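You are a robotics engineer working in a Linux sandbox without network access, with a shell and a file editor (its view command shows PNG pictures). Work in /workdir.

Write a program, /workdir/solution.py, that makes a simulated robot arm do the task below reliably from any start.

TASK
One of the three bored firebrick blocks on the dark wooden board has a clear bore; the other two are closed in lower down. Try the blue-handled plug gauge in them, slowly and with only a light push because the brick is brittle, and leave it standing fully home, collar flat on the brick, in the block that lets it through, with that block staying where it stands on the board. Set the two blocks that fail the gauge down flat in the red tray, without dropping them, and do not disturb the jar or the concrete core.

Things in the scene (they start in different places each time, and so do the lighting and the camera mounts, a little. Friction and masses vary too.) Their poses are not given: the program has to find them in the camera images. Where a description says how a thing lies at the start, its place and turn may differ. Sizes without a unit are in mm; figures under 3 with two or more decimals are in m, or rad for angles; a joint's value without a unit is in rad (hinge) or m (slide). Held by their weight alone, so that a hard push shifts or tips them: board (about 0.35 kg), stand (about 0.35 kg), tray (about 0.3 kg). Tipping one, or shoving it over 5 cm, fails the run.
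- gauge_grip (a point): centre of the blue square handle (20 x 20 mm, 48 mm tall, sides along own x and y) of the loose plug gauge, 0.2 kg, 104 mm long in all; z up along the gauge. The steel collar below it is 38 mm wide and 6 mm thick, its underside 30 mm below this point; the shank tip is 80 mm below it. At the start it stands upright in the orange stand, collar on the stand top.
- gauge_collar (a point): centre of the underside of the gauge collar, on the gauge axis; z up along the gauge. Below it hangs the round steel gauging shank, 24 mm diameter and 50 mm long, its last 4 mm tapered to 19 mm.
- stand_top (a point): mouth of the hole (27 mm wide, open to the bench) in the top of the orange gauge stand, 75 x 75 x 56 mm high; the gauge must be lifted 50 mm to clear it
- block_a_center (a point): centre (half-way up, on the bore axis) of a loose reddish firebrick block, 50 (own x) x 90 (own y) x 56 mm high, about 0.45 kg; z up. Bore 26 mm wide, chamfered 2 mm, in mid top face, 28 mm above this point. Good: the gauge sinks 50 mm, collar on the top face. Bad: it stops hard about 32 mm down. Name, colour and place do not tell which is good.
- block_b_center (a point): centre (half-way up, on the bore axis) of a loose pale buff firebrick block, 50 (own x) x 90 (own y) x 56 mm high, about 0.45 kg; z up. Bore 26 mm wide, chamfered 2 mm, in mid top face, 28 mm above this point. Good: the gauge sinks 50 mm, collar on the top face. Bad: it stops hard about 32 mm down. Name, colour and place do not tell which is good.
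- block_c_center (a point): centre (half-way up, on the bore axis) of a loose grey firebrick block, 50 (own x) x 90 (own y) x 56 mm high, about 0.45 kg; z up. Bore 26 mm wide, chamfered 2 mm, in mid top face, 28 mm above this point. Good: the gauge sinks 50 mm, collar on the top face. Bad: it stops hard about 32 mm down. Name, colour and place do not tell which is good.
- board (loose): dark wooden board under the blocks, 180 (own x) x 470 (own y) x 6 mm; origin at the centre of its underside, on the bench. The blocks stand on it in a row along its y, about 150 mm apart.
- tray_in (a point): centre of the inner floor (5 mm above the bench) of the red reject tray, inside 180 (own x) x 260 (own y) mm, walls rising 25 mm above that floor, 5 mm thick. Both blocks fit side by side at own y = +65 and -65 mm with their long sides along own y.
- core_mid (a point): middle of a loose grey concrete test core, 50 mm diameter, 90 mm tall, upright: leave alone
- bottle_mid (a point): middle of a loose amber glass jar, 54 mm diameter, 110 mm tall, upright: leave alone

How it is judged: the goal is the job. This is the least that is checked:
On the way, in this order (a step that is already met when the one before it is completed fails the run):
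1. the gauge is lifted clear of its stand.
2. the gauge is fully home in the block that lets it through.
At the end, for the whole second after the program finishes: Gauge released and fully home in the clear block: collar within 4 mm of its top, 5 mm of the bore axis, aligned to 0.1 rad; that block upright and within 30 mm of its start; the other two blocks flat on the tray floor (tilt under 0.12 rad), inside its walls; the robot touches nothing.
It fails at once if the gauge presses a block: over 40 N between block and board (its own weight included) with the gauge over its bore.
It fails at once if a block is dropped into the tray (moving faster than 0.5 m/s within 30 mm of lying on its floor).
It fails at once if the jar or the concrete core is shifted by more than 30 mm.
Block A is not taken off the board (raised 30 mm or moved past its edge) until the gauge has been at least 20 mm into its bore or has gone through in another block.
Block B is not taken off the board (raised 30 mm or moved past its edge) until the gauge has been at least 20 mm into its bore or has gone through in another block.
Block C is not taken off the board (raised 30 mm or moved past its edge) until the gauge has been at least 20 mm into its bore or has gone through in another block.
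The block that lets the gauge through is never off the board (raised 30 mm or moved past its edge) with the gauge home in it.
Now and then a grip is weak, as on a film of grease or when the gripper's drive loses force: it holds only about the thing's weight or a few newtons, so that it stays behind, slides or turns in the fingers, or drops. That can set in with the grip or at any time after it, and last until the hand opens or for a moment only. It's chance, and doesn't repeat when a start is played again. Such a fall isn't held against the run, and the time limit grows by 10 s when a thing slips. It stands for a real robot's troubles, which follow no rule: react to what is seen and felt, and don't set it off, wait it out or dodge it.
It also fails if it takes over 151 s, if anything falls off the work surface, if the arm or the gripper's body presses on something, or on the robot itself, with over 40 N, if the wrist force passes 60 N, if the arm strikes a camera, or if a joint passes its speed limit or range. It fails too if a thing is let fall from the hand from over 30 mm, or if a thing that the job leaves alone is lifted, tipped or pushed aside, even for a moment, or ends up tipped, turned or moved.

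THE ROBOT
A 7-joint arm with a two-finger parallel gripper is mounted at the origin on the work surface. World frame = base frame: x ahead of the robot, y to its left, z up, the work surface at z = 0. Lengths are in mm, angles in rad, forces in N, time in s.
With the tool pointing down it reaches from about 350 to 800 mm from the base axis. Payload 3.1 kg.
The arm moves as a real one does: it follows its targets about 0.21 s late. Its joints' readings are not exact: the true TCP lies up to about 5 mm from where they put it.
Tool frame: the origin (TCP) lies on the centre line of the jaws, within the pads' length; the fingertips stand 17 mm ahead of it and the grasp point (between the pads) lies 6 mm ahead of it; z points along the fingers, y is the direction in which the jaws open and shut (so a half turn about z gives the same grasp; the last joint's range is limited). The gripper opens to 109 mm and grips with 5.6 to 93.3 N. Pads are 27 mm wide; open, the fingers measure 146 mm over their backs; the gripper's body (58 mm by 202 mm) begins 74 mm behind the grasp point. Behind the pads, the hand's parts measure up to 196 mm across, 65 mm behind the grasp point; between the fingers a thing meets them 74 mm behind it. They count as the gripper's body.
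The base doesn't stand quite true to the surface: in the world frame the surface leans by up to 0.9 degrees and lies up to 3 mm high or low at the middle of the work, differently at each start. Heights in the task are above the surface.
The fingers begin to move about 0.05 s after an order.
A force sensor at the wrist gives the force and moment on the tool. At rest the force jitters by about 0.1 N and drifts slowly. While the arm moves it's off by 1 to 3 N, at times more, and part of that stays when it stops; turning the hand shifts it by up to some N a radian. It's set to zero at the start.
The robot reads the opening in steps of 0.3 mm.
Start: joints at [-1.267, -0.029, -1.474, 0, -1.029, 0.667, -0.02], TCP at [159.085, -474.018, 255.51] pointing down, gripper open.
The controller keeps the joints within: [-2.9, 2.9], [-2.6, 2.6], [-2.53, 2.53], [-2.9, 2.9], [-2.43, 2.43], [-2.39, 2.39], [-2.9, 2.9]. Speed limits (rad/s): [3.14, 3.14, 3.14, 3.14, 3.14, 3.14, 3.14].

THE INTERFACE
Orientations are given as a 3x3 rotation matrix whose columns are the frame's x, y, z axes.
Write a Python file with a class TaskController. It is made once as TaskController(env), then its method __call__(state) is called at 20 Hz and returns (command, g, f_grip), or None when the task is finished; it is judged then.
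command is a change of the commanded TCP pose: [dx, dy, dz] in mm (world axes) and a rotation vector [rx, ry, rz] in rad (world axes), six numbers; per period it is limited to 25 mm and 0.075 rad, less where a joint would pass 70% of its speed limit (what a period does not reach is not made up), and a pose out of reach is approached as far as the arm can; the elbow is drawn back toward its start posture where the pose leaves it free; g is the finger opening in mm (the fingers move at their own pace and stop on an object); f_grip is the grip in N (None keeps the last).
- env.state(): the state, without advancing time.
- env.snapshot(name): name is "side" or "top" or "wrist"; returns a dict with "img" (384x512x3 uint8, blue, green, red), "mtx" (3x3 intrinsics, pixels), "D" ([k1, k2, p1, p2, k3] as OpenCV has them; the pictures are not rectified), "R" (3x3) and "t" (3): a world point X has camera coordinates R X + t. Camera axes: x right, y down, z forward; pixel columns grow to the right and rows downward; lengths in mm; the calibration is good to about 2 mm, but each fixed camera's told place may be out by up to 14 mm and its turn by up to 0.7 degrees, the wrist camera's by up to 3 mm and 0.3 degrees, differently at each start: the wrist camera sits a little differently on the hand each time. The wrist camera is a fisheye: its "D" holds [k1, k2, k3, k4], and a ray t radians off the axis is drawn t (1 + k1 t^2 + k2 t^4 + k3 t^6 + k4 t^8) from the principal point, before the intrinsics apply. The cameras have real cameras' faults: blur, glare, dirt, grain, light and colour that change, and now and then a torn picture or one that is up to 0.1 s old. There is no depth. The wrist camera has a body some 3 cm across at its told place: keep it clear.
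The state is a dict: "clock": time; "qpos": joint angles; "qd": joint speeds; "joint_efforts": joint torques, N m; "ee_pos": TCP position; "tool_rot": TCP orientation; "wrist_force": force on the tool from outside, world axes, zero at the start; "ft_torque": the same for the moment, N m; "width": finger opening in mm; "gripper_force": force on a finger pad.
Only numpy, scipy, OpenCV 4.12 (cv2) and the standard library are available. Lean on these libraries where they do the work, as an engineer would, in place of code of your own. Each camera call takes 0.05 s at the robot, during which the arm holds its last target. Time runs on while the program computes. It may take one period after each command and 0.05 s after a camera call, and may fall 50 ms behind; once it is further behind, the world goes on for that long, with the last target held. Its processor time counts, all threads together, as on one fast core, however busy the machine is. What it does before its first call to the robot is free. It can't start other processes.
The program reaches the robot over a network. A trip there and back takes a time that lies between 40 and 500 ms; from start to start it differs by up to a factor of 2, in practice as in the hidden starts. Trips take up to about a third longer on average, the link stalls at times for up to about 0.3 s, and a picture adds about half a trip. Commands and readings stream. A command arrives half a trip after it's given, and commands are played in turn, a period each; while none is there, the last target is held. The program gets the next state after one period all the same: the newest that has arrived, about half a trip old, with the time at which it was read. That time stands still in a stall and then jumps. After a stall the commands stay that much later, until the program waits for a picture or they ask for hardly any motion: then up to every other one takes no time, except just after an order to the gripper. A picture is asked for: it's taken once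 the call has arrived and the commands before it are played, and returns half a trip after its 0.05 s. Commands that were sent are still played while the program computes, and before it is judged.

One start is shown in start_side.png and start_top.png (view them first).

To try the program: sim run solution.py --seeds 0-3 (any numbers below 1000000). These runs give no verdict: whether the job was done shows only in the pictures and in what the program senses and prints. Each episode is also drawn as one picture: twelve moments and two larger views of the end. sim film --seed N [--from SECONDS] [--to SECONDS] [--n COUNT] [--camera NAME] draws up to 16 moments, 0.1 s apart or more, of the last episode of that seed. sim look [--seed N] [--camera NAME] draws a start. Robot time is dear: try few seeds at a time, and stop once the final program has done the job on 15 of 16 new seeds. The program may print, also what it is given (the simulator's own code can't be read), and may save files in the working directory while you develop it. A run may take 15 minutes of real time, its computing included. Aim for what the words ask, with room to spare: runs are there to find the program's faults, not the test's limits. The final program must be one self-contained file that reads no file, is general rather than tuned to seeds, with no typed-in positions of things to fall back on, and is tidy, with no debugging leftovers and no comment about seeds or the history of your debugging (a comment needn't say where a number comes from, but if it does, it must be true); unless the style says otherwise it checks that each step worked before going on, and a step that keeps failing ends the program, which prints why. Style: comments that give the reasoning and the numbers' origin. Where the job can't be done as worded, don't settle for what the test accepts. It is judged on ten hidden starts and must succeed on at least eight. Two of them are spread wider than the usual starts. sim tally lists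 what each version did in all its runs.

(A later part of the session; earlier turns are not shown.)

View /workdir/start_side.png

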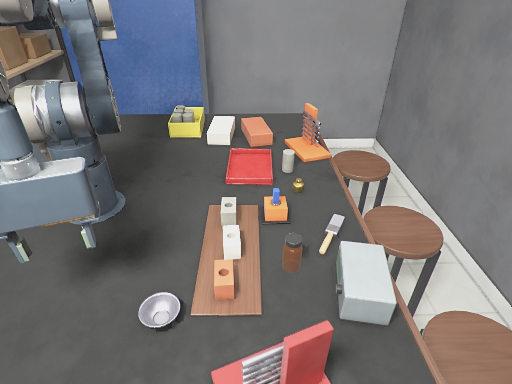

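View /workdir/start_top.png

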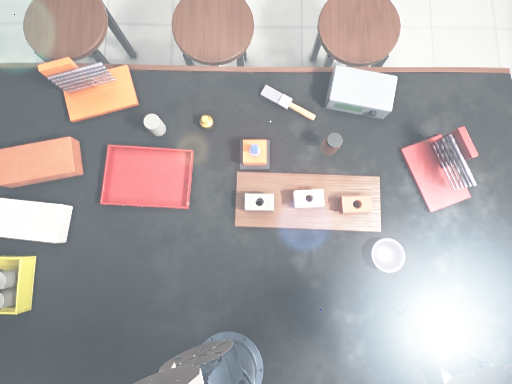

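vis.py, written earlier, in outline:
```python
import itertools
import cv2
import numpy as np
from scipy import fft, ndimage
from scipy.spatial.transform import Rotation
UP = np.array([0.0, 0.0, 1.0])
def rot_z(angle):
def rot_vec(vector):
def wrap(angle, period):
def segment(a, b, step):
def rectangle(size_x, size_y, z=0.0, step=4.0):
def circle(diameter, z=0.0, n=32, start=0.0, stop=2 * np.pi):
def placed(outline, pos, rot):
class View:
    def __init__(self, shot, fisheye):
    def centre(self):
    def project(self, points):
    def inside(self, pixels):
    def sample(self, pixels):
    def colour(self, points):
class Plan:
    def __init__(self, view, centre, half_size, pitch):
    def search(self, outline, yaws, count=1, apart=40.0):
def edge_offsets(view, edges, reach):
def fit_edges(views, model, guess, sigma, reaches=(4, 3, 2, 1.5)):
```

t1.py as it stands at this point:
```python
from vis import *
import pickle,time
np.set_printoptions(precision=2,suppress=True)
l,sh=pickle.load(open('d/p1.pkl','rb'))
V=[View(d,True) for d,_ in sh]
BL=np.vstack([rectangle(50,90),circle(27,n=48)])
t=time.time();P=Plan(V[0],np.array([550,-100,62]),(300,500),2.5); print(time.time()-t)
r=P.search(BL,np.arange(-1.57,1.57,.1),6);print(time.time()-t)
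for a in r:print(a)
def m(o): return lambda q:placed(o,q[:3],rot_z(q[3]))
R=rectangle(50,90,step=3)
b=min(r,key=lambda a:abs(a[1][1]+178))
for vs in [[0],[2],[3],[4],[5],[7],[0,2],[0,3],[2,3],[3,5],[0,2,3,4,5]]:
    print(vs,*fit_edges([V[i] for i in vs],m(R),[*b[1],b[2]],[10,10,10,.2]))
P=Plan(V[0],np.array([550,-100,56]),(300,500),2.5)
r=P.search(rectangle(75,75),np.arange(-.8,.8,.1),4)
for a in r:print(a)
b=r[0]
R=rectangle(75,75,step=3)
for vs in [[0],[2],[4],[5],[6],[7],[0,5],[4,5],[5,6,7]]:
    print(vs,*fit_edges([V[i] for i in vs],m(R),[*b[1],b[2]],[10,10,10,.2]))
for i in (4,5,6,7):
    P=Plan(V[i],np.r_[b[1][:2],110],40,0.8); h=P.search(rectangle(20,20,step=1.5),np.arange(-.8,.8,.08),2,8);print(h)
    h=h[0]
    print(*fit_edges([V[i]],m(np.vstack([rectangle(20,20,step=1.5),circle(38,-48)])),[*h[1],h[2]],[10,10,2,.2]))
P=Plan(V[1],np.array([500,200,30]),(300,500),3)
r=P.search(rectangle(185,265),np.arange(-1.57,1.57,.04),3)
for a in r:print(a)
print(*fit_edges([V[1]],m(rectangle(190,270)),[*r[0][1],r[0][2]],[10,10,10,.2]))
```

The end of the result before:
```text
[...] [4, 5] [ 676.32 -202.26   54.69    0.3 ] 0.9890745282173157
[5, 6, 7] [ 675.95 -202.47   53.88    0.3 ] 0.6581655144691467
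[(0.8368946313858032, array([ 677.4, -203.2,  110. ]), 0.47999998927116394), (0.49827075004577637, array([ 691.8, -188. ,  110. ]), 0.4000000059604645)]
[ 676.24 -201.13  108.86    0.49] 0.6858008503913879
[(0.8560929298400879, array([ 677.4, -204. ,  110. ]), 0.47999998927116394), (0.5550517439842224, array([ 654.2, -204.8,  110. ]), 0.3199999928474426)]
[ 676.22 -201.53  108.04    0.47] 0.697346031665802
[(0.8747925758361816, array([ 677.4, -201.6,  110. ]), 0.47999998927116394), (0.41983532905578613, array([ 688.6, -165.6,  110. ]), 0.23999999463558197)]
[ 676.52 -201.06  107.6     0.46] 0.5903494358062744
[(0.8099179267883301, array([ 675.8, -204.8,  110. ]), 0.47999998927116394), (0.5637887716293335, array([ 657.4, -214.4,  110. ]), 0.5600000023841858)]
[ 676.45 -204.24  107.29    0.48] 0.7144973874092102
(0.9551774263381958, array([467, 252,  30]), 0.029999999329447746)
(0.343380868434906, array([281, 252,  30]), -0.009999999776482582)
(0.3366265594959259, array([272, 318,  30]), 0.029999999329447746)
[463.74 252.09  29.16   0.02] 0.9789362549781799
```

```bash
cd /workdir; sed -i 's/b=min(r,key=lambda a:abs(a\[1\]\[1\]+178))/b=r[0]/' t1.py; python3 t1.py | sed -n 9,20p
cat > probe2.py <<'E'
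import numpy as np, pickle
from scipy.spatial.transform import Rotation as Rot
np.set_printoptions(precision=2,suppress=True,linewidth=200)
def down(a):
    y=np.array([np.cos(a),np.sin(a),0]);z=np.array([0,0,-1.]);return np.c_[np.cross(y,z),y,z]
class TaskController:
    def __init__(s,env):
        s.env=env; s.p=np.array([159.085,-474.018,255.51]); s.R=down(0.3236); s.g=s.run(); s.w=60; s.f=10; s.log=[]; s.sh=[]
    def __call__(s,st):
        s.st=st; s.log.append((st,s.p.copy()))
        c=next(s.g,None)
        if c is None: pickle.dump((s.log,s.sh),open('d/p2.pkl','wb')); return None
        return c,s.w,s.f
    def go(s,p,R,v=250):
        d=np.array(p)-s.p; r=Rot.from_matrix(R@s.R.T).as_rotvec()
        n=int(max(np.linalg.norm(d)/v,np.linalg.norm(r)/0.8,0.3)*20*1.5)+1
        u=(1-np.cos(np.linspace(0,np.pi,n+1)))/2
        for k in np.diff(u):
            s.p=s.p+k*d; yield np.r_[k*d,k*r]
        s.R=R
    def wait(s,n):
        for _ in range(n): yield np.zeros(6)
    def shot(s):
        yield from s.wait(12)
        d=s.env.snapshot('wrist'); st=s.env.state(); s.sh.append((d,st)); Rt=st['tool_rot']
        print(round(st['clock'],2),s.p,st['ee_pos']-s.p,Rot.from_matrix(Rt@s.R.T).as_rotvec(),st['wrist_force'],st['width'],st['gripper_force'])
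    def push(s,v,fmax,nmax):
        f0=s.st['wrist_force'].copy()
        for i in range(nmax):
            if np.linalg.norm(s.st['wrist_force']-f0)>fmax: break
            s.p=s.p+v; yield np.r_[v,0,0,0]
            if i%3==0: print('  ',round(s.st['clock'],2),s.p,s.st['ee_pos'],s.st['wrist_force']-f0)
        for i in range(36):
            yield np.zeros(6)
            if i%3==0: print('  h',round(s.st['clock'],2),s.p,s.st['ee_pos'],s.st['wrist_force']-f0)
    def run(s):
        yield from s.wait(1)
        R=down(0.48); x,y=676.3,-201.5
        yield from s.go((x,y,200),R)
        yield from s.go((x,y,135),R); yield from s.shot()
        yield from s.go((x,y,97),R,100); yield from s.shot()
        s.w=0; yield from s.wait(20); yield from s.shot()
        yield from s.go((x,y,101),R,100); yield from s.shot()
        yield from s.push(np.array([0,0,-.15]),8,80)
        yield from s.shot()
        yield from s.go((x,y,175),R,100); yield from s.shot()
        yield from s.go((500,-195,175),down(0)); yield from s.shot()
        yield from s.go((500,-195,162),down(0)); yield from s.shot()
        yield from s.push(np.array([0,0,-.3]),8,200)
        yield from s.shot()
        yield from s.push(np.array([0,.1,0]),6,60)
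        s.w=60; yield from s.wait(20); yield from s.shot()
        yield from s.go((500,-195,170),down(0)); yield from s.shot()
        yield from s.go((330,-195,170),down(0));yield from s.go((300,0,90),down(0)); yield from s.shot(); print(s.st['qpos'])
E
sim run probe2.py --seeds 1; python3 -c "
import pickle,numpy as np,cv2
l,sh=pickle.load(open('d/p2.pkl','rb'))
I=[cv2.resize(d['img'][120:270,205:365],None,fx=3,fy=3,interpolation=cv2.INTER_CUBIC) for d,_ in sh]
cv2.imwrite('m.png',np.vstack([np.hstack(I[:4]),np.hstack(I[4:8]),np.hstack(I[8:12])]))"
```

View /workdir/m.png

```text
[0] [ 499.36 -194.99   62.28    0.11] 0.9946441650390625
[2] [ 498.89 -194.85   62.13    0.11] 0.9936311841011047
[3] [ 498.91 -195.31   62.33    0.11] 0.9891051650047302
[4] [ 499.38 -197.12   63.76    0.11] 0.9710745811462402
[5] [ 499.67 -197.58   64.11    0.11] 0.9656770825386047
[7] [ 498.39 -199.18   63.19    0.11] 0.9916442632675171
[0, 2] [ 499.03 -194.89   61.83    0.11] 0.9941554069519043
[0, 3] [ 498.98 -195.12   61.92    0.11] 0.98122239112854
[2, 3] [ 498.89 -195.04   62.05    0.11] 0.9859591126441956
[3, 5] [ 498.85 -195.62   63.07    0.11] 0.8221251368522644
[0, 2, 3, 4, 5] [ 498.94 -195.42   63.04    0.11] 0.8603177070617676
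(0.9776432514190674, array([ 675., -200.,   56.]), 0.30000001192092896)
seed 1: ran (49.79 s)
  peaks (forces smoothed over 0.04 s; joint_speed as a share of its limit): {'wrist_N': 21.16, 'joint_speed': 0.25}
  printed:
    5.19 [ 676.3 -201.5  135. ] [ 0.37 -0.21  0.28] [-0. -0.  0.] [0.18 0.45 0.18] 60.096000000000004 0.0
    7.16 [ 676.3 -201.5   97. ] [ 0.26 -0.06  0.05] [-0. -0.  0.] [ 0.05  0.82 -0.23] 60.096000000000004 0.0
    9.51 [ 676.3 -201.5   97. ] [-0.28 -0.03 -0.18] [0. 0. 0.] [-2.41 -1.17 -0.67] 20.032 9.976280182600021
    11.35 [ 676.3 -201.5  101. ] [0.26 0.29 0.07] [ 0. -0.  0.] [-0.22 -0.33 -2.9 ] 20.032 9.944915771484375
       11.4 [ 676.3  -201.5   100.85] [ 676.56 -201.21  101.07] [0.5  0.01 0.11]
       11.59 [ 676.3 -201.5  100.4] [ 676.54 -201.19  101.09] [ 0.48 -0.06  0.16]
       11.74 [ 676.3  -201.5    99.95] [ 676.53 -201.23  101.09] [0.73 0.23 0.18]
       11.88 [ 676.3 -201.5   99.5] [ 676.52 -201.25  101.09] [0.7  0.35 0.17]
       12.03 [ 676.3  -201.5    99.05] [ 676.52 -201.27  101.1 ] [0.88 0.39 0.24]
       12.18 [ 676.3 -201.5   98.6] [ 676.52 -201.28  101.1 ] [0.8  0.49 0.16]
       12.34 [ 676.3  -201.5    98.15] [ 676.52 -201.3   101.1 ] [0.86 0.48 0.13]
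       12.49 [ 676.3 -201.5   97.7] [ 676.58 -201.34  101.06] [0.58 0.55 0.63]
       12.63 [ 676.3  -201.5    97.25] [ 676.53 -201.32  100.29] [0.74 0.71 0.89]
       12.78 [ 676.3 -201.5   96.8] [ 676.12 -201.27   99.04] [0.55 0.74 0.57]
       12.94 [ 676.3  -201.5    96.35] [ 676.08 -201.41   98.41] [1.09 1.   0.58]
       13.09 [ 676.3 -201.5   95.9] [ 676.25 -201.47   97.98] [0.92 1.13 0.41]
       13.24 [ 676.3  -201.5    95.45] [ 676.25 -201.47   97.47] [1.01 0.82 0.52]
       13.37 [ 676.3 -201.5   95. ] [ 676.28 -201.48   97.1 ] [0.98 0.93 0.67]
       13.51 [ 676.3  -201.5    94.55] [ 676.32 -201.5    96.81] [0.63 0.92 1.03]
       13.62 [ 676.3 -201.5   94.1] [ 676.42 -201.52   96.78] [0.62 1.07 3.39]
       13.83 [ 676.3  -201.5    93.65] [ 676.62 -201.6    96.75] [-0.25  1.33  7.37]
      h 13.93 [ 676.3 -201.5   93.5] [ 676.63 -201.6    96.73] [-1.01  1.69 10.06]
      h 14.09 [ 676.3 -201.5   93.5] [ 676.67 -201.63   96.72] [-1.45  2.14 12.35]
      h 14.25 [ 676.3 -201.5   93.5] [ 676.67 -201.64   96.7 ] [-1.96  2.36 14.28]
      h 14.35 [ 676.3 -201.5   93.5] [ 676.68 -201.64   96.68] [-2.31  2.39 15.66]
      h 14.53 [ 676.3 -201.5   93.5] [ 676.68 -201.65   96.67] [-2.94  2.66 16.76]
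      h 14.64 [ 676.3 -201.5   93.5] [ 676.69 -201.65   96.67] [-3.02  2.71 17.45]
      h 14.84 [ 676.3 -201.5   93.5] [ 676.69 -201.65   96.66] [-3.07  2.65 17.73]
      h 14.97 [ 676.3 -201.5   93.5] [ 676.69 -201.65   96.66] [-3.13  2.7  17.73]
      h 15.14 [ 676.3 -201.5   93.5] [ 676.69 -201.65   96.66] [-3.14  2.69 17.85]
      h 15.26 [ 676.3 -201.5   93.5] [ 676.69 -201.65   96.66] [-3.15  2.71 17.82]
      h 15.41 [ 676.3 -201.5   93.5] [ 676.69 -201.65   96.66] [-3.21  2.67 17.93]
      h 15.53 [ 676.3 -201.5   93.5] [ 676.69 -201.65   96.66] [-3.26  2.73 17.94]
    17.02 [ 676.3 -201.5   93.5] [ 0.39 -0.15  3.16] [-0. -0.  0.] [-4.31  2.4  15.44] 20.032 9.993194192647934
    19.65 [ 676.3 -201.5  175. ] [-0.04 -0.04  0.08] [-0.  0.  0.] [ 0.14  0.22 -2.59] 20.032 9.946700781583786
    22.1 [ 500. -195.  175.] [ 0.1  -0.04 -0.01] [-0. -0.  0.] [-0.3   0.18 -2.47] 20.032 9.946498721837997
    23.93 [ 500. -195.  162.] [-0.02 -0.04  0.  ] [-0.  0.  0.] [-0.23  0.09 -2.57] 20.032 9.946663230657578
       23.98 [ 500.  -195.   161.7] [ 499.99 -195.04  162.  ] [-0.28  0.14  0.48]
       24.1 [ 500.  -195.   160.8] [ 499.98 -195.04  162.  ] [-0.4  -0.06  0.55]
       24.27 [ 500.  -195.   159.9] [ 499.98 -195.04  161.99] [-0.32  0.01  0.58]
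       24.42 [ 500. -195.  159.] [ 499.98 -195.04  162.  ] [-0.33  0.07  0.47]
       24.58 [ 500.  -195.   158.1] [ 499.96 -195.04  161.96] [-0.36  0.09  0.47]
       24.69 [ 500.  -195.   157.2] [ 500.08 -195.08  161.55] [-0.22  0.18  0.37]
       24.86 [ 500.  -195.   156.3] [ 499.95 -194.92  160.52] [-0.29 -0.03  0.68]
       25.03 [ 500.  -195.   155.4] [ 500.02 -194.93  159.56] [-0.17  0.02  0.43]
       25.18 [ 500.  -195.   154.5] [ 500.02 -194.94  158.73] [-0.05  0.17  0.7 ]
       25.32 [ 500.  -195.   153.6] [ 500.02 -194.94  157.89] [-0.21  0.09  0.74]
       25.44 [ 500.  -195.   152.7] [ 500.02 -194.95  157.14] [-0.54 -0.12  0.62]
       25.61 [ 500.  -195.   151.8] [ 500.02 -194.95  156.14] [-0.28  0.16  0.53]
       25.77 [ 500.  -195.   150.9] [ 500.02 -194.95  155.19] [-0.38  0.26  0.33]
       25.93 [ 500. -195.  150.] [ 500.02 -194.95  154.19] [-0.33  0.24  0.65]
       26.08 [ 500.  -195.   149.1] [ 500.02 -194.95  153.29] [0.11 0.02 0.53]
       26.23 [ 500.  -195.   148.2] [ 499.84 -194.91  152.4 ] [-0.53 -0.14  0.73]
       26.38 [ 500.  -195.   147.3] [ 499.59 -194.9   151.57] [-1.49 -0.19  1.33]
       26.53 [ 500.  -195.   146.4] [ 499.34 -194.92  150.65] [-2.69 -0.83  2.47]
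       26.68 [ 500.  -195.   145.5] [ 499.83 -194.98  149.44] [-1.59 -0.15  0.82]
       26.8 [ 500.  -195.   144.6] [ 499.83 -194.97  148.85] [-1.82 -0.35  1.05]
       26.98 [ 500.  -195.   143.7] [ 499.82 -194.99  147.83] [-1.75  0.03  0.91]
       27.12 [ 500.  -195.   142.8] [ 499.82 -195.    147.  ] [-1.95 -0.38  1.15]
       27.23 [ 500.  -195.   141.9] [ 499.82 -194.99  146.4 ] [-1.88 -0.17  0.69]
       27.38 [ 500. -195.  141.] [ 500.01 -195.04  145.68] [-1.82  0.05  0.91]
       27.57 [ 500.  -195.   140.1] [ 500.07 -195.06  144.61] [-1.73 -0.04  0.7 ]
       27.73 [ 500.  -195.   139.2] [ 500.05 -195.06  143.65] [-1.51  0.06  0.7 ]
       27.88 [ 500.  -195.   138.3] [ 500.03 -195.05  142.75] [-1.67 -0.03  0.6 ]
       28.03 [ 500.  -195.   137.4] [ 500.02 -195.04  141.8 ] [-1.37  0.19  0.86]
       28.16 [ 500.  -195.   136.5] [ 500.01 -195.04  141.05] [-1.46  0.24  0.77]
       28.28 [ 500.  -195.   135.6] [ 500.   -195.04  140.3 ] [-1.33 -0.39  0.81]
       28.46 [ 500.  -195.   134.7] [ 499.98 -195.03  139.24] [-1.39 -0.25  0.82]
       28.6 [ 500.  -195.   133.8] [ 499.98 -195.03  138.39] [-1.51 -0.42  0.82]
       28.78 [ 500.  -195.   132.9] [ 499.97 -195.03  137.29] [-1.21  0.01  0.95]
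       28.92 [ 500. -195.  132.] [ 499.96 -195.03  136.49] [-1.71 -0.15  0.73]
       29.06 [ 500.  -195.   131.1] [ 499.95 -195.03  135.64] [-1.37  0.    0.51]
       29.21 [ 500.  -195.   130.2] [ 499.94 -195.03  134.74] [-1.72  0.22  0.48]
       29.38 [ 500.  -195.   129.3] [ 499.94 -195.03  133.74] [-1.82  0.36  1.  ]
       29.53 [ 500.  -195.   128.4] [ 499.93 -195.03  132.78] [-1.54 -0.1   0.82]
       29.67 [ 500.  -195.   127.5] [ 499.93 -195.03  131.99] [-1.32 -0.02  0.92]
       29.82 [ 500.  -195.   126.6] [ 499.92 -195.03  131.03] [-1.86 -0.18  0.83]
       29.96 [ 500.  -195.   125.7] [ 499.92 -195.04  130.23] [-1.55 -0.02  0.74]
       30.13 [ 500.  -195.   124.8] [ 499.91 -195.04  129.18] [-1.93  0.02  0.75]
       30.26 [ 500.  -195.   123.9] [ 500.   -195.05  128.44] [-1.84  0.08  0.86]
       30.43 [ 500. -195.  123.] [ 500.1  -195.08  127.43] [-1.15  0.05  0.84]
       30.58 [ 500.  -195.   122.1] [ 500.08 -195.07  126.52] [-1.22  0.06  1.02]
       30.72 [ 500.  -195.   121.2] [ 500.07 -195.07  125.72] [-1.66  0.29  0.84]
       30.88 [ 500.  -195.   120.3] [ 500.05 -195.06  124.71] [-1.47  0.02  1.01]
       30.99 [ 500.  -195.   119.4] [ 500.04 -195.05  124.06] [-1.13 -0.44  0.75]
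       31.16 [ 500.  -195.   118.5] [ 500.02 -195.04  123.05] [-1.6  -0.12  0.54]
       31.31 [ 500.  -195.   117.6] [ 500.01 -195.04  122.15] [-1.42 -0.07  0.73]
       31.48 [ 500.  -195.   116.7] [ 500.   -195.03  121.15] [-1.33 -0.01  0.9 ]
       31.62 [ 500.  -195.   115.8] [ 499.99 -195.03  120.3 ] [-1.5  -0.02  0.58]
       31.77 [ 500.  -195.   114.9] [ 499.98 -195.03  119.39] [-1.44 -0.25  0.75]
       31.93 [ 500. -195.  114.] [ 499.98 -195.02  118.44] [-1.52 -0.13  0.49]
       32.08 [ 500.  -195.   113.1] [ 499.97 -195.02  117.54] [-1.55  0.05  0.38]
       32.21 [ 500.  -195.   112.2] [ 499.97 -195.02  116.74] [-1.79 -0.16  0.81]
       32.37 [ 500.  -195.   111.3] [ 499.96 -195.02  115.79] [-1.55  0.18  0.72]
       32.52 [ 500.  -195.   110.4] [ 499.96 -195.02  114.84] [-1.49 -0.09  0.88]
       32.67 [ 500.  -195.   109.5] [ 499.95 -195.02  113.94] [-1.69 -0.11  0.84]
       32.82 [ 500.  -195.   108.6] [ 499.95 -195.02  113.09] [-1.53  0.15  0.75]
       32.98 [ 500.  -195.   107.7] [ 499.94 -195.02  112.14] [-1.88  0.05  1.16]
       33.13 [ 500.  -195.   106.8] [ 499.94 -195.02  111.19] [-1.82 -0.3   0.73]
       33.26 [ 500.  -195.   105.9] [ 499.94 -195.03  110.44] [-1.39 -0.15  1.38]
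       33.43 [ 500. -195.  105.] [ 499.93 -195.03  109.39] [-1.86  0.08  0.95]
       33.58 [ 500.  -195.   104.1] [ 499.93 -195.03  108.49] [-2.13  0.09  0.95]
       33.73 [ 500.  -195.   103.2] [ 499.92 -195.03  107.63] [-1.81  0.01  0.84]
       33.88 [ 500.  -195.   102.3] [ 499.92 -195.03  106.73] [-1.92 -0.11  1.1 ]
      h 33.98 [ 500. -195.  102.] [ 499.92 -195.03  106.13] [-1.7  -0.46  0.6 ]
      h 34.12 [ 500. -195.  102.] [ 499.91 -195.03  105.23] [-1.71 -0.34  0.73]
      h 34.28 [ 500. -195.  102.] [ 500.02 -195.    104.74] [-2.59  0.47  5.48]
      h 34.39 [ 500. -195.  102.] [ 500.11 -194.98  104.69] [-3.48  1.19 10.14]
      h 34.58 [ 500. -195.  102.] [ 500.16 -194.97  104.63] [-4.84  2.1  17.35]
      h 34.72 [ 500. -195.  102.] [ 500.17 -194.97  104.62] [-5.23  2.38 18.83]
      h 34.83 [ 500. -195.  102.] [ 500.2  -194.97  104.6 ] [-5.34  2.27 19.83]
      h 35.03 [ 500. -195.  102.] [ 500.2  -194.98  104.61] [-5.43  2.46 19.24]
      h 35.14 [ 500. -195.  102.] [ 500.2  -194.98  104.61] [-5.3   2.49 19.31]
      h 35.31 [ 500. -195.  102.] [ 500.2  -194.97  104.61] [-5.4   2.48 19.41]
      h 35.48 [ 500. -195.  102.] [ 500.2  -194.98  104.61] [-5.38  2.49 19.39]
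      h 35.62 [ 500. -195.  102.] [ 500.2  -194.98  104.61] [-5.42  2.47 19.44]
    37.06 [ 500. -195.  102.] [0.2  0.03 2.61] [0. 0. 0.] [-5.41  2.54 16.51] 20.032 10.057569444179535
       37.11 [ 500.  -194.9  102. ] [ 500.2  -194.97  104.61] [-0.01  0.1   0.06]
       37.27 [ 500.  -194.6  102. ] [ 500.2  -194.98  104.61] [-0.09  0.13  0.05]
       37.41 [ 500.  -194.3  102. ] [ 500.2  -194.98  104.61] [0.09 0.07 0.1 ]
       37.56 [ 500. -194.  102.] [ 500.2  -194.97  104.61] [0.03 0.07 0.13]
       37.67 [ 500.  -193.7  102. ] [ 500.2  -194.98  104.61] [0.05 0.1  0.01]
       37.84 [ 500.  -193.4  102. ] [ 500.2  -194.96  104.6 ] [-0.16 -0.69  0.97]
       38.0 [ 500.  -193.1  102. ] [ 500.22 -194.93  104.58] [-0.74 -1.52  1.98]
       38.15 [ 500.  -192.8  102. ] [ 500.23 -194.91  104.57] [-1.14 -2.43  2.7 ]
       38.28 [ 500.  -192.5  102. ] [ 500.25 -194.86  104.49] [-1.12 -3.5   2.83]
       38.48 [ 500.  -192.2  102. ] [ 500.27 -194.83  104.48] [-1.68 -4.61  3.64]
      h 38.51 [ 500.  -192.2  102. ] [ 500.31 -194.81  104.45] [-1.41 -4.68  2.49]
      h 38.66 [ 500.  -192.2  102. ] [ 500.3  -194.67  104.13] [-1.59 -5.5   2.5 ]
      h 38.82 [ 500.  -192.2  102. ] [ 500.83 -194.44  104.12] [-0.44 -5.38  1.45]
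      h 38.97 [ 500.  -192.2  102. ] [ 500.85 -194.41  104.13] [-0.78 -6.57  1.08]
      h 39.11 [ 500.  -192.2  102. ] [ 501.29 -194.16  104.11] [ 0.23 -5.67  0.54]
      h 39.25 [ 500.  -192.2  102. ] [ 501.29 -194.15  104.11] [ 0.17 -6.02  0.22]
      h 39.42 [ 500.  -192.2  102. ] [ 501.29 -194.15  104.11] [ 0.03 -6.07  0.3 ]
      h 39.56 [ 500.  -192.2  102. ] [ 501.29 -194.15  104.11] [ 0.06 -6.2   0.33]
      h 39.72 [ 500.  -192.2  102. ] [ 501.29 -194.15  104.11] [ 0.12 -6.11  0.31]
      h 39.85 [ 500.  -192.2  102. ] [ 501.29 -194.15  104.11] [ 0.15 -6.06  0.21]
      h 40.02 [ 500.  -192.2  102. ] [ 501.28 -194.15  104.11] [ 0.08 -6.12  0.16]
      h 40.1 [ 500.  -192.2  102. ] [ 501.29 -194.15  104.11] [ 0.07 -6.16  0.3 ]
    42.6 [ 500.  -192.2  102. ] [-0.13  0.06 -0.06] [0. 0. 0.] [-0.53  0.13 -0.15] 60.096000000000004 0.0
    44.54 [ 500. -195.  170.] [-0.13 -0.06 -0.11] [-0.  0.  0.] [-0.36  0.13 -0.16] 60.096000000000004 0.0
    48.27 [300.   0.  90.] [ 0.01 -0.01  0.01] [ 0. -0. -0.] [-0.14 -0.    0.07] 60.096000000000004 0.0
    [-0.05 -0.57 -2.23  0.   -1.22  0.26  1.52]
seed 1 drawn, picture: /workdir/pics/film_3_1.png
1 run
```

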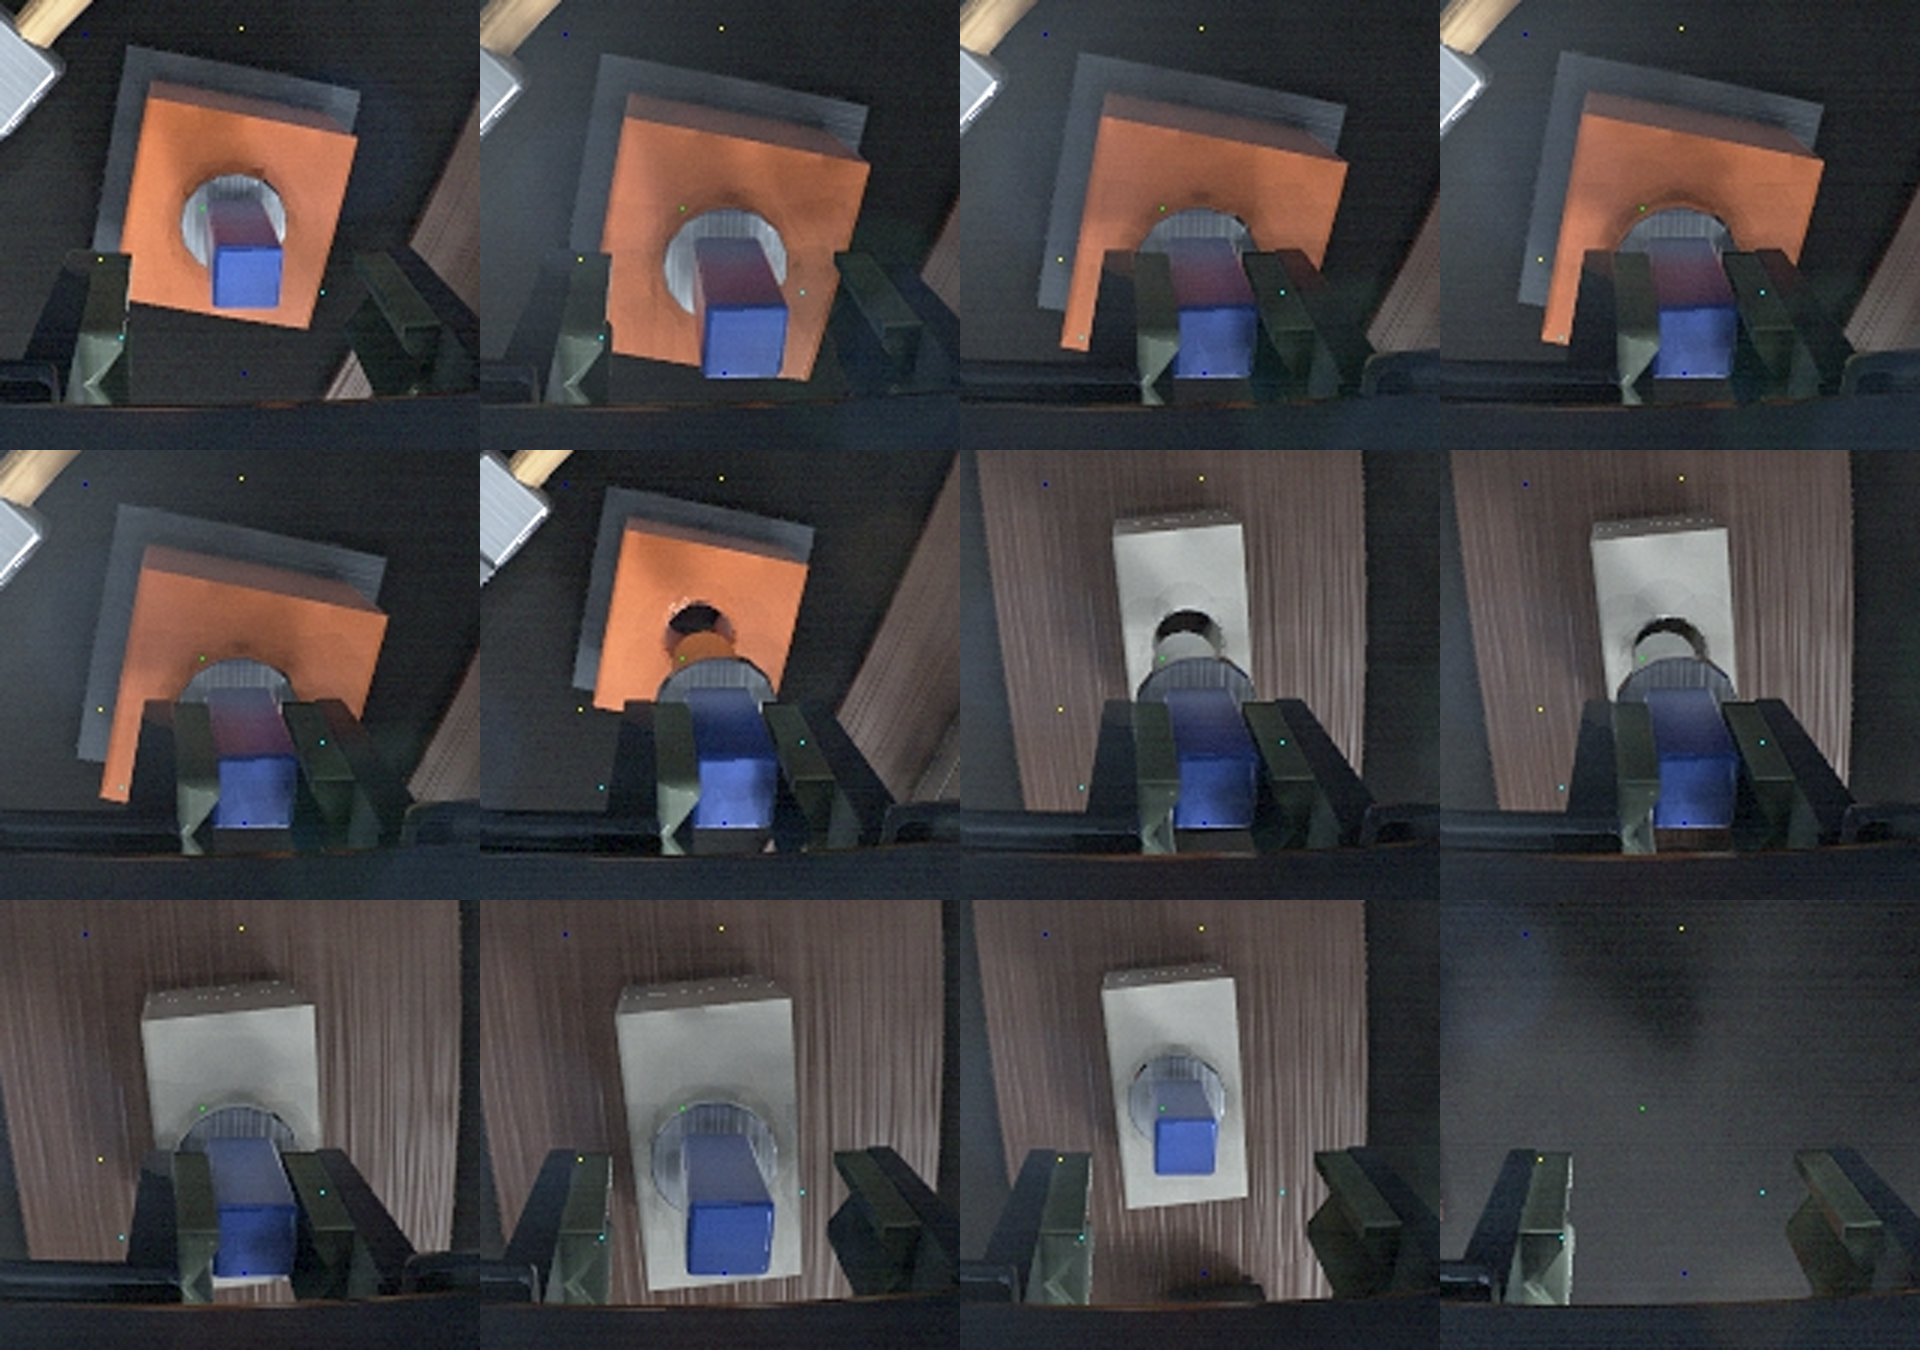

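```bash
cd /workdir; cat > t2.py <<'E'
from vis import *
import pickle,time
np.set_printoptions(precision=2,suppress=True)
l,sh=pickle.load(open('d/p2.pkl','rb'))
def model(W,collar):
    h=W/2
    return np.vstack([rectangle(W,W,54,1.5),segment((h,-h,6),(h,h,6),2),segment((h,h,6),(h,h,54),4),segment((h,-h,6),(h,-h,54),4),circle(collar,6,24,-.9,.9)])
I=[]
for i,(d,st) in enumerate(sh[:11]):
    v=View(d,True); H=st['tool_rot']@np.diag([-1,1,-1.]); v.t=v.t+v.rot@st['ee_pos']; v.rot=v.rot@H
    M=model(20,38)
    m=lambda q:placed(M-[0,0,36,0,0,0],q[:3],rot_vec([0,q[3],0]))
    res=[]
    z0=[-44,-6,-6,-6,-6,-6,-6,-6,-6,-6,-70][i]
    for dz in (-16,-8,-4,0,4,8):
        res.append(fit_edges([v],m,[0,0,z0+dz,0],[3,3,5,.02]))
    print(i,[ (round(r[0][2],1),round(r[1],2)) for r in res]); q,s=max(res,key=lambda r:r[1]); print('   ',q,s)
    im=cv2.resize(d['img'][150:260,235:335],None,fx=5,fy=5,interpolation=cv2.INTER_CUBIC)
    for p in v.project(m(q)[:,:3]): cv2.circle(im,tuple(((p-[235,150]+.5)*5).astype(int).tolist()),1,(0,255,0),-1)
    I.append(im)
cv2.imwrite('m.png',np.vstack([np.hstack(I[1:5]),np.hstack(I[6:10])]))
E
python3 t2.py | sed 's/np.float64//g'
```

View /workdir/m.png

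```text
0 [((-60.8), 0.43), ((-51.7), 0.82), ((-49.0), 0.83), ((-46.4), 0.79), ((-45.2), 0.79), ((-43.7), 0.77)]
    [ -2.72  -0.52 -49.05  -0.  ] 0.8278787136077881
1 [((-23.0), 0.24), ((-13.6), 0.91), ((-13.2), 0.89), ((-12.7), 0.88), ((-12.3), 0.89), ((-11.7), 0.88)]
    [ -3.62  -1.18 -13.62  -0.01] 0.9071520566940308
2 [((-21.1), 0.32), ((-14.9), 0.77), ((-14.4), 0.76), ((-13.9), 0.76), ((-13.2), 0.7), ((-10.7), 0.63)]
    [ -4.21   0.74 -14.95  -0.02] 0.765231728553772
3 [((-22.1), 0.33), ((-14.7), 0.74), ((-14.1), 0.7), ((-13.6), 0.68), ((-12.9), 0.69), ((-11.9), 0.68)]
    [ -3.99   0.84 -14.7   -0.02] 0.7381643056869507
4 [((-21.0), 0.31), ((-15.1), 0.77), ((-14.6), 0.74), ((-14.0), 0.7), ((-13.4), 0.7), ((-7.5), 0.55)]
    [ -4.28   0.76 -15.07  -0.01] 0.7706100344657898
5 [((-15.8), 0.41), ((-14.9), 0.65), ((-14.4), 0.62), ((-13.6), 0.59), ((-12.3), 0.57), ((1.3), 0.49)]
    [ -4.21   0.48 -14.9   -0.02] 0.6547058820724487
6 [((-19.8), 0.39), ((-12.5), 0.66), ((-11.5), 0.65), ((-10.7), 0.63), ((-7.4), 0.6), ((2.9), 0.43)]
    [ -2.58   1.62 -12.54  -0.02] 0.6586819291114807
7 [((-18.6), 0.32), ((-12.1), 0.65), ((-11.5), 0.65), ((-10.9), 0.65), ((-10.0), 0.59), ((1.1), 0.39)]
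    [ -2.62   1.44 -12.09  -0.02] 0.6541848182678223
8 [((-21.6), 0.35), ((-12.3), 0.78), ((-11.9), 0.77), ((-11.6), 0.76), ((-7.6), 0.7), ((2.1), 0.45)]
    [ -2.14   1.35 -12.34   0.01] 0.7750909328460693
9 [((-18.9), 0.4), ((-9.8), 0.76), ((-10.4), 0.67), ((-5.1), 0.77), ((-4.6), 0.75), ((3.2), 0.32)]
    [ 0.77  3.85 -5.06 -0.01] 0.7733726501464844
10 [((-85.7), 0.45), ((-77.0), 0.61), ((-75.6), 0.61), ((-74.1), 0.6), ((-72.6), 0.62), ((-71.6), 0.6)]
    [ -0.67   4.03 -72.58  -0.  ] 0.6211399435997009
```

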